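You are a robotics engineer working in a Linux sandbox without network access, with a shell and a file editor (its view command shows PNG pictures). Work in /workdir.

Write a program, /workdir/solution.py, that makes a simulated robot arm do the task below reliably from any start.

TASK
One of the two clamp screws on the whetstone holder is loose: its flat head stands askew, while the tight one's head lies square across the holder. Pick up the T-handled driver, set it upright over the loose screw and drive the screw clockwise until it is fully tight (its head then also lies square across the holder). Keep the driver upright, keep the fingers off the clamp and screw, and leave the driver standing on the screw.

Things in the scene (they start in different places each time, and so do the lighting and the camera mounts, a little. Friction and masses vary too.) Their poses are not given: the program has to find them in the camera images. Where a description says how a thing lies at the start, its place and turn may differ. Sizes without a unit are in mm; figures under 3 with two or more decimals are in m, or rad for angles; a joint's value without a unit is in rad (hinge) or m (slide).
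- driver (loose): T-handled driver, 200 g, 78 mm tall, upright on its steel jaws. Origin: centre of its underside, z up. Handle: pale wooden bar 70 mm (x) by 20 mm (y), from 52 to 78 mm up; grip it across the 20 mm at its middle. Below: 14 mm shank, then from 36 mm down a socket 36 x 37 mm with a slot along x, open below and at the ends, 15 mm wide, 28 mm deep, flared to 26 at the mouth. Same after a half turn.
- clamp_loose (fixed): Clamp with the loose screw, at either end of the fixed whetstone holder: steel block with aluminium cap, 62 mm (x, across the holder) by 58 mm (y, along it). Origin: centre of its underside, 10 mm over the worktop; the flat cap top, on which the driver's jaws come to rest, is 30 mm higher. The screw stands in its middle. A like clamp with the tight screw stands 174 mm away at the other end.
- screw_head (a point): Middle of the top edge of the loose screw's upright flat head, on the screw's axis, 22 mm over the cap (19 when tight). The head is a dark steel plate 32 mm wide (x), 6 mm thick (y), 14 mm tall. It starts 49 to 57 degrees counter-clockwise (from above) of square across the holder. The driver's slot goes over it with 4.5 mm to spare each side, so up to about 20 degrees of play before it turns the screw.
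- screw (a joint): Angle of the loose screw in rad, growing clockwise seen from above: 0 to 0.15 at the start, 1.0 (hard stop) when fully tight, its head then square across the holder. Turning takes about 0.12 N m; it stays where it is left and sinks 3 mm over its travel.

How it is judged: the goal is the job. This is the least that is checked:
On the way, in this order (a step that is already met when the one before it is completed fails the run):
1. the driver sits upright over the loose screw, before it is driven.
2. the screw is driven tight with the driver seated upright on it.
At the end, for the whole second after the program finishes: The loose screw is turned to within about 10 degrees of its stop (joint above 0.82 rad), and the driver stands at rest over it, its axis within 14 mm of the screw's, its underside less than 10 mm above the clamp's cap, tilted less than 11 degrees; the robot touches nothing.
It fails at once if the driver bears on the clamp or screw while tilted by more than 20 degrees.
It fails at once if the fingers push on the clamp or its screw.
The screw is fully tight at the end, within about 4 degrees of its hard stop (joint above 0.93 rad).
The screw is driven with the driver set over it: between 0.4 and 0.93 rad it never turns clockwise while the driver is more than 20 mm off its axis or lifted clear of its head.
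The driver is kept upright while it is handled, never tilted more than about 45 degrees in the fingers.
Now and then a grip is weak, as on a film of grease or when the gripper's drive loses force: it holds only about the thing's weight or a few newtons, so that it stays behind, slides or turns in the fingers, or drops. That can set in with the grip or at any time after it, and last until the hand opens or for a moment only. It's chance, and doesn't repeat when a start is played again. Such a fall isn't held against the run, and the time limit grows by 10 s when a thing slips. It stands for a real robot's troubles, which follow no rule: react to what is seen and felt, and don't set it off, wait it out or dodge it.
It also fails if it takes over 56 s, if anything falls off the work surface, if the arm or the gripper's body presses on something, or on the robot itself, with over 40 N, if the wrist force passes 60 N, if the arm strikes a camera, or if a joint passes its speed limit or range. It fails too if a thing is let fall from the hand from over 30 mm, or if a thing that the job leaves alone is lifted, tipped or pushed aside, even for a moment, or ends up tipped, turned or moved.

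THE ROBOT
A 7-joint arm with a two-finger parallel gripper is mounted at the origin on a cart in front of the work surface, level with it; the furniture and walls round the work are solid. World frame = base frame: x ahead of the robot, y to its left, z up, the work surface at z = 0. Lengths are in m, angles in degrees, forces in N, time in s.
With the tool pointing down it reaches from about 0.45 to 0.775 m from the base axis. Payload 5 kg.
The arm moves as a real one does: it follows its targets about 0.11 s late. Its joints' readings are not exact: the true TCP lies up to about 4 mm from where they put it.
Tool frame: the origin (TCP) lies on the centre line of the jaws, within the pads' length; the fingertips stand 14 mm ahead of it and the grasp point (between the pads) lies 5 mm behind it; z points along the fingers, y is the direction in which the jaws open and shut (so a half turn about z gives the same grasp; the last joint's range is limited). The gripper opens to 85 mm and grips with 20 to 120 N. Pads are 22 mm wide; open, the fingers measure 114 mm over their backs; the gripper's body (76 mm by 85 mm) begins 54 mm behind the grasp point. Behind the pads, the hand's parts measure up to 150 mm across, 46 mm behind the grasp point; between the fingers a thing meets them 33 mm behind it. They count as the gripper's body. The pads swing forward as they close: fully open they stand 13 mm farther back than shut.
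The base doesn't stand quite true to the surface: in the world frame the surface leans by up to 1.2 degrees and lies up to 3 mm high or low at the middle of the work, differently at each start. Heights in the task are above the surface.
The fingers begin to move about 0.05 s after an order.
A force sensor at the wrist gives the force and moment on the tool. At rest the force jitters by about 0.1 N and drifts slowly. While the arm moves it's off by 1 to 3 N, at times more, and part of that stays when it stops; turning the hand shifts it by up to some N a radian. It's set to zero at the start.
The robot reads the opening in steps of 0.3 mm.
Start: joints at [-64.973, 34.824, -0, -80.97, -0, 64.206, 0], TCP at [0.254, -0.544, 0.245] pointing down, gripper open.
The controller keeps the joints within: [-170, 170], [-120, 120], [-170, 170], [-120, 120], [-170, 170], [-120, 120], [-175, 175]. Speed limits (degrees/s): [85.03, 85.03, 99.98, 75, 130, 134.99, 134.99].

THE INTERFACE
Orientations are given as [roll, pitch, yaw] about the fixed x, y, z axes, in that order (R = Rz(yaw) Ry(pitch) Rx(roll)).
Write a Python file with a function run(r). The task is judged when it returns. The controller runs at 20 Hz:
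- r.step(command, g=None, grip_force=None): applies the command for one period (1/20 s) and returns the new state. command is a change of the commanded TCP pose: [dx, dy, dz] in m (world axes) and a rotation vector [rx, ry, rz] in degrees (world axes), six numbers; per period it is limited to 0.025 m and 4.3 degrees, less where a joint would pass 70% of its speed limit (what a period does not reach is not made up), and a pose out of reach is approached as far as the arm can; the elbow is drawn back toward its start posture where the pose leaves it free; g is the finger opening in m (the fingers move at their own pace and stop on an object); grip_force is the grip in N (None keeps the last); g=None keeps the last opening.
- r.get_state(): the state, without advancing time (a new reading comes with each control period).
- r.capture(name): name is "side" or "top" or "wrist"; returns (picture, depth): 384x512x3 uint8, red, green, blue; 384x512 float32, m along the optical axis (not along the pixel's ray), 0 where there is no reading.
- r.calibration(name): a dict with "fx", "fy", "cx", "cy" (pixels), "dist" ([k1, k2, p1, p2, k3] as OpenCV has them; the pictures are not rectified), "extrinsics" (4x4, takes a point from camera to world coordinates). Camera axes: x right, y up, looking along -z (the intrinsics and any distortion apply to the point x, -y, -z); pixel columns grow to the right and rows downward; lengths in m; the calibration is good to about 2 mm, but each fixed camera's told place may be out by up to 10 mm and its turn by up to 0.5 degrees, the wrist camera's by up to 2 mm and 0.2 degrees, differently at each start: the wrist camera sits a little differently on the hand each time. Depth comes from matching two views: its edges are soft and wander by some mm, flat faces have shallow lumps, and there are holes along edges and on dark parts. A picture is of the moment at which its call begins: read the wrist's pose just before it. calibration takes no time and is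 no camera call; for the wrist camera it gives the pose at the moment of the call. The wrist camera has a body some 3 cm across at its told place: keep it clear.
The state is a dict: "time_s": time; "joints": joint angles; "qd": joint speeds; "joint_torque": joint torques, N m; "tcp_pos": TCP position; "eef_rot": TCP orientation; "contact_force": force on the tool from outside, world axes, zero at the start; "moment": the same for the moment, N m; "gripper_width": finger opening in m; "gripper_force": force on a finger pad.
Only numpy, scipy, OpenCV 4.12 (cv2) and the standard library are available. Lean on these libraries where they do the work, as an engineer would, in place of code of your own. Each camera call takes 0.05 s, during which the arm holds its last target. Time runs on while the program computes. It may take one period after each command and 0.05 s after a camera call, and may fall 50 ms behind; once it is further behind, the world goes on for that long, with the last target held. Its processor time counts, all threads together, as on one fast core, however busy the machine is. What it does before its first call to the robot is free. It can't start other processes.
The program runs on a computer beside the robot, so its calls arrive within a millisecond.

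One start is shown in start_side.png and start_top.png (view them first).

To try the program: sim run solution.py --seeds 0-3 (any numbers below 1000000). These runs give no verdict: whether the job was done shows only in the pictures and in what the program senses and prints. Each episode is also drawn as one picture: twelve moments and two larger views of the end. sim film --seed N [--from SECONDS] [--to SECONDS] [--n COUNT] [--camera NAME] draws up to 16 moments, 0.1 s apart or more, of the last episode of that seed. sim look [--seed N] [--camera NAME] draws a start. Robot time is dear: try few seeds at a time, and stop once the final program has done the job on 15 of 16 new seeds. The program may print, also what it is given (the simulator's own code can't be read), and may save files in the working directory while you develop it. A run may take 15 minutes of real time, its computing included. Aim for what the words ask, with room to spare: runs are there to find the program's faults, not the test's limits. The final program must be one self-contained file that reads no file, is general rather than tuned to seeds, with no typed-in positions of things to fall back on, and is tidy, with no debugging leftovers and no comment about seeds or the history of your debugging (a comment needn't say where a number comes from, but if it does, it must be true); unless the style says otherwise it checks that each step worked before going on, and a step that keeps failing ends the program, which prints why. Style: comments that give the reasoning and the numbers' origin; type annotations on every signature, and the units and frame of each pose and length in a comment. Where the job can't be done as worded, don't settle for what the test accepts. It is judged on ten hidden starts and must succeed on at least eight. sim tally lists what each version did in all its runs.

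View /workdir/start_side.png

View /workdir/start_top.png

```bash
cd /workdir; ls -la; sim --help; sim run --help; sim look --help; sim film --help; nproc; python3 -V
```

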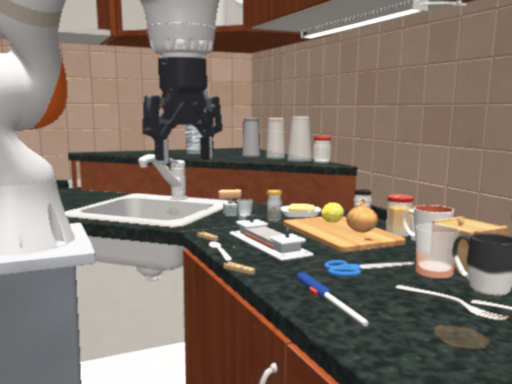

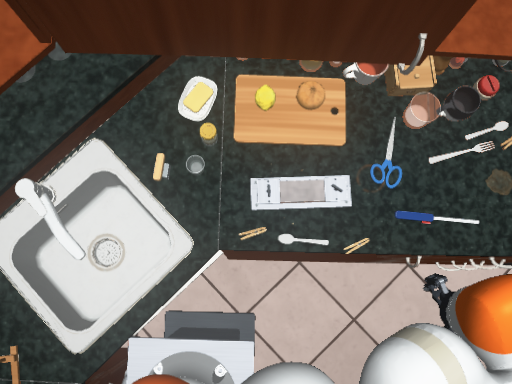

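```text
total 480
drwxr-xr-x  3 agent agent   4096 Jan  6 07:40 .
drwxr-xr-x 23 root  root    4096 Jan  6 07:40 ..
drwxr-xr-x  2 agent agent   4096 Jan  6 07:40 pics
-rw-r--r--  1 agent agent 222895 Jan  1  1970 start_side.png
-rw-r--r--  1 agent agent 250628 Jan  1  1970 start_top.png
usage: sim [-h] {run,look,film,tally} ...

positional arguments:
  {run,look,film,tally}

options:
  -h, --help            show this help message and exit
usage: sim run [-h] [--seeds SEEDS] [--film] program

positional arguments:
  program

options:
  -h, --help     show this help message and exit
  --seeds SEEDS
  --film
usage: sim look [-h] [--seed SEED] [--camera CAMERA]

options:
  -h, --help       show this help message and exit
  --seed SEED
  --camera CAMERA
usage: sim film [-h] [--seed SEED] [--from START] [--to STOP] [--n N]
                [--camera CAMERA]

options:
  -h, --help       show this help message and exit
  --seed SEED
  --from START
  --to STOP
  --n N
  --camera CAMERA
4
Python 3.13.15
```

```bash
cd /workdir; for s in 1 2 3 4 5 6; do sim look --seed $s --camera top; done; ls pics; sim look --seed 1 --camera wrist
cat > dump.py <<'E'
import numpy as np, pickle
def run(r):
    d={'s':r.get_state()}
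    print(d['s'])
    for n in ('side','top','wrist'):
        d[n]=(*r.capture(n), r.calibration(n)); print(n,d[n][2])
    import os,time
    pickle.dump(d,open('d_%d.pk'%time.time_ns(),'wb'))
E
sim run dump.py --seeds 0; ls
```

```text
picture: /workdir/pics/look_1.png
picture: /workdir/pics/look_2.png
picture: /workdir/pics/look_3.png
picture: /workdir/pics/look_4.png
picture: /workdir/pics/look_5.png
picture: /workdir/pics/look_6.png
look_1.png
look_2.png
look_3.png
look_4.png
look_5.png
look_6.png
picture: /workdir/pics/look_7.png
seed 0: ran (1.45 s)
  peaks (forces smoothed over 0.04 s; joint_speed as a share of its limit): {'wrist_N': 0.03, 'joint_speed': 0.0}
  printed:
    {'time_s': 0.0, 'joints': array([-6.49751339e+01,  3.48234209e+01,  3.29873111e-03, -8.09697166e+01,
           -9.35083566e-06,  6.42011810e+01,  3.24885582e-03]), 'qd': array([-0.05562752, -0.01010609, -0.03979846,  0.00470211,  0.0271977 ,
            0.08806899,  0.00697696]), 'joint_torque': array([-2.66815829e-01, -5.80061940e+01, -5.26415202e-01,  2.40297071e+01,
           -6.52553541e-01, -2.09783494e-02,  2.87423547e-02]), 'tcp_pos': array([ 0.25384333, -0.54367669,  0.24533535]), 'eef_rot': array([-1.79998124e+02, -5.68140043e-03, -6.49756709e+01]), 'contact_force': array([0., 0., 0.]), 'moment': array([-0.00136607, -0.00088362, -0.00205479]), 'gripper_force': 0.0, 'gripper_width': 0.08552599999999999}
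    side {'fx': 509.00285256705195, 'fy': 509.00285256705195, 'cx': 253.2992006518638, 'cy': 201.55279129824473, 'dist': array([0.07163426, 0.        , 0.        , 0.        , 0.        ]), 'extrinsics': array([[ 0.91406084,  0.09625753, -0.39398891,  0.00299958],
           [-0.40437677,  0.14161446, -0.90356227, -1.34228521],
           [-0.03118014,  0.98523085,  0.16836855,  0.29140194],
           [ 0.        ,  0.        ,  0.        ,  1.        ]])}
    top {'fx': 523.457175174144, 'fy': 523.457175174144, 'cx': 258.2813896620031, 'cy': 189.74064704741335, 'dist': array([-0.09819309,  0.        ,  0.        ,  0.        ,  0.        ]), 'extrinsics': array([[-2.36829602e-04,  9.86616837e-01, -1.63055699e-01,
             3.23823395e-01],
           [-9.99957804e-01, -1.73104671e-03, -9.02182647e-03,
            -1.41829305e-01],
           [-9.18334293e-03,  1.63046682e-01,  9.86575616e-01,
             1.36857080e+00],
           [ 0.00000000e+00,  0.00000000e+00,  0.00000000e+00,
             1.00000000e+00]])}
    wrist {'fx': 301.01378378425164, 'fy': 301.01378378425164, 'cx': 256.4512175982681, 'cy': 188.8647539287558, 'dist': array([0.02235126, 0.        , 0.        , 0.        , 0.        ]), 'extrinsics': array([[-9.06399162e-01,  4.01579046e-01,  1.31052772e-01,
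             2.97620633e-01],
           [-4.22422029e-01, -8.61355905e-01, -2.82180146e-01,
            -6.12379801e-01],
           [-4.34555156e-04, -3.11127425e-01,  9.50368106e-01,
             3.74469601e-01],
           [ 0.00000000e+00,  0.00000000e+00,  0.00000000e+00,
             1.00000000e+00]])}
1 run
d_1799221308502248822.pk
dump.py
pics
start_side.png
start_top.png
```

```bash
cd /workdir; python3 -c "
import cv2,numpy as np
im=[cv2.imread(f'pics/look_{i}.png') for i in range(1,7)]
print(im[0].shape)
cv2.imwrite('m.png',np.vstack([np.hstack(im[:3]),np.hstack(im[3:])]))"
```

View /workdir/m.png

View /workdir/pics/look_7.png

```text
(384, 512, 3)
```

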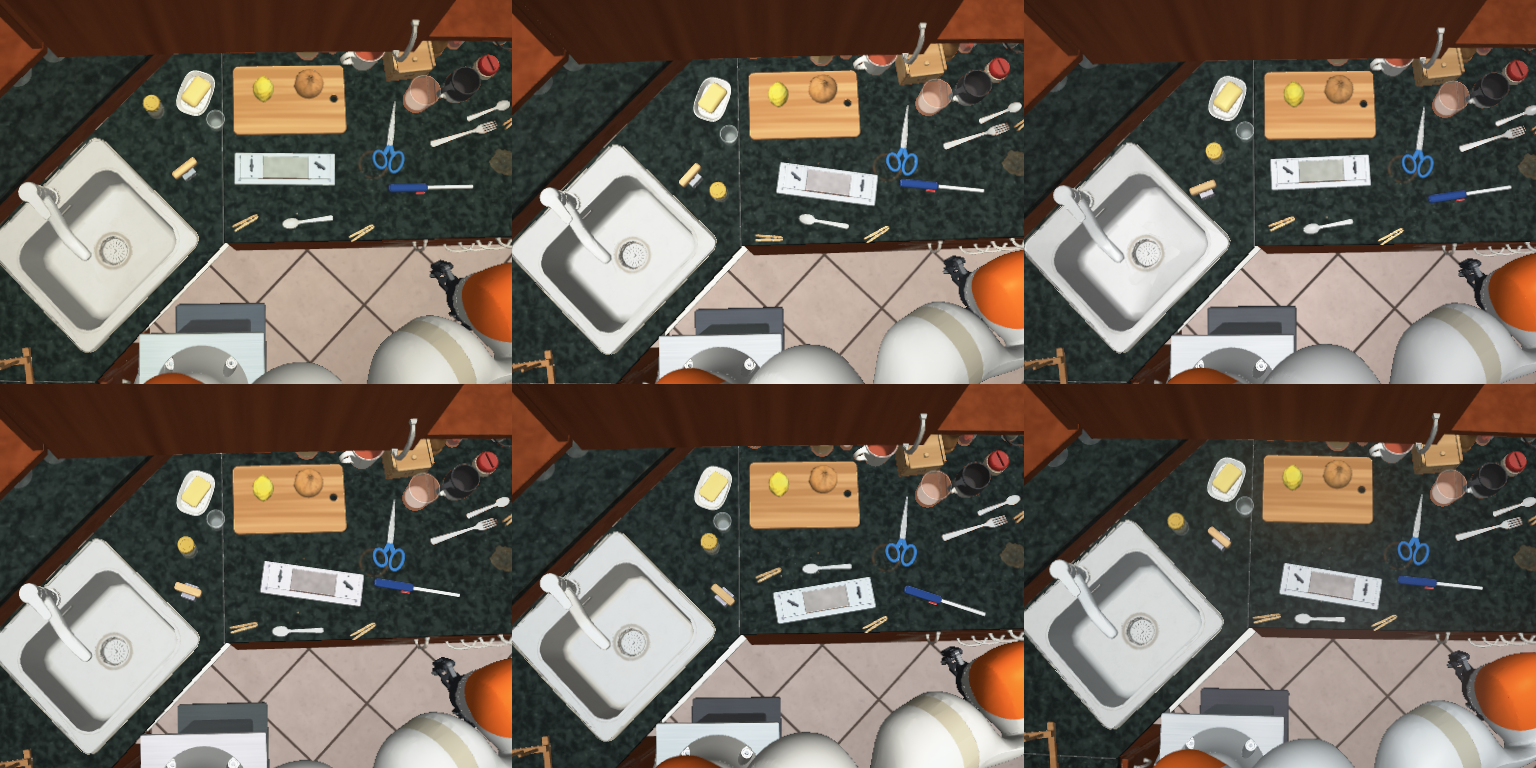

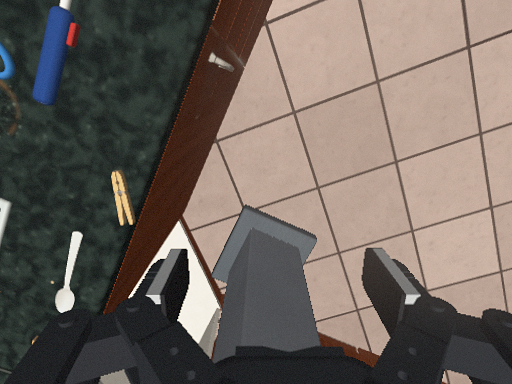

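```bash
cd /workdir; cat > u.py <<'E'
import numpy as np, cv2
def cloud(dep,c):
    K=np.array([[c['fx'],0,c['cx']],[0,c['fy'],c['cy']],[0,0,1]])
    v,u=np.mgrid[:384,:512]
    n=cv2.undistortPoints(np.stack([u,v],-1).reshape(-1,1,2).astype(np.float64),K,c['dist']).reshape(384,512,2)
    p=np.stack([n[...,0]*dep,-n[...,1]*dep,-dep],-1)
    T=c['extrinsics']; return p@T[:3,:3].T+T[:3,3]
def hm(P,dep,lo=-0.02,hi=0.1):
    h=cv2.applyColorMap(np.clip((P[...,2]-lo)/(hi-lo)*255,0,255).astype(np.uint8),cv2.COLORMAP_TURBO); h[dep==0]=0; return h
E
python3 -c "
from u import *
import pickle,glob
from scipy.spatial.transform import Rotation as R
d=pickle.load(open(glob.glob('d_*')[0],'rb'))
im,dep,c=d['top'];P=cloud(dep,c)
cv2.imwrite('m.png',cv2.resize(np.hstack([im[40:280,100:420,::-1],hm(P,dep)[40:280,100:420]]),None,fx=2.5,fy=2.5,interpolation=0))
for uv in [(160,166),(300,190),(262,192),(338,190),(290,125),(208,131),(195,164),(30,190),(300,50)]: print(uv,P[uv[1],uv[0]])
s=d['s'];T=np.eye(4);T[:3,:3]=R.from_euler('xyz',s['eef_rot'],degrees=True).as_matrix();T[:3,3]=s['tcp_pos']
print(np.linalg.inv(T)@d['wrist'][2]['extrinsics'])
im,dep,c=d['side'];P=cloud(dep,c)
for uv in [(400,20),(350,25),(440,5),(150,160),(230,193)]: print(uv,P[uv[1],uv[0]])
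"
```

View /workdir/m.png

```text
(160, 166) [0.61265967 0.13224988 0.01136894]
(300, 190) [ 0.54390417 -0.23758305  0.03169971]
(262, 192) [ 0.54262701 -0.13917602  0.00811337]
(338, 190) [ 0.54138178 -0.33406585  0.04597859]
(290, 125) [ 0.72252946 -0.21435835  0.01725845]
(208, 131) [0.70812004 0.00554181 0.01197266]
(195, 164) [0.61757961 0.03861067 0.0121652 ]
(30, 190) [0.52871084 0.4297016  0.13093452]
(300, 50) [ 0.66801173 -0.19947344  0.61071361]
[[-6.41130836e-04  9.50337231e-01  3.11221362e-01  8.07845689e-02]
 [ 9.99999714e-01  4.84255637e-04  5.81336993e-04 -1.06104488e-02]
 [ 4.01755489e-04  3.11221646e-01 -9.50337270e-01 -1.29125891e-01]
 [ 0.00000000e+00  0.00000000e+00  0.00000000e+00  1.00000000e+00]]
(400, 20) [ 0.96429291 -0.16983636  0.52788568]
(350, 25) [0.95587097 0.05198134 0.55206928]
(440, 5) [ 0.97018061 -0.30832559  0.53796862]
(150, 160) [0.34714802 0.23908161 0.16147343]
(230, 193) [ 0.00299958 -1.34228521  0.29140194]
```

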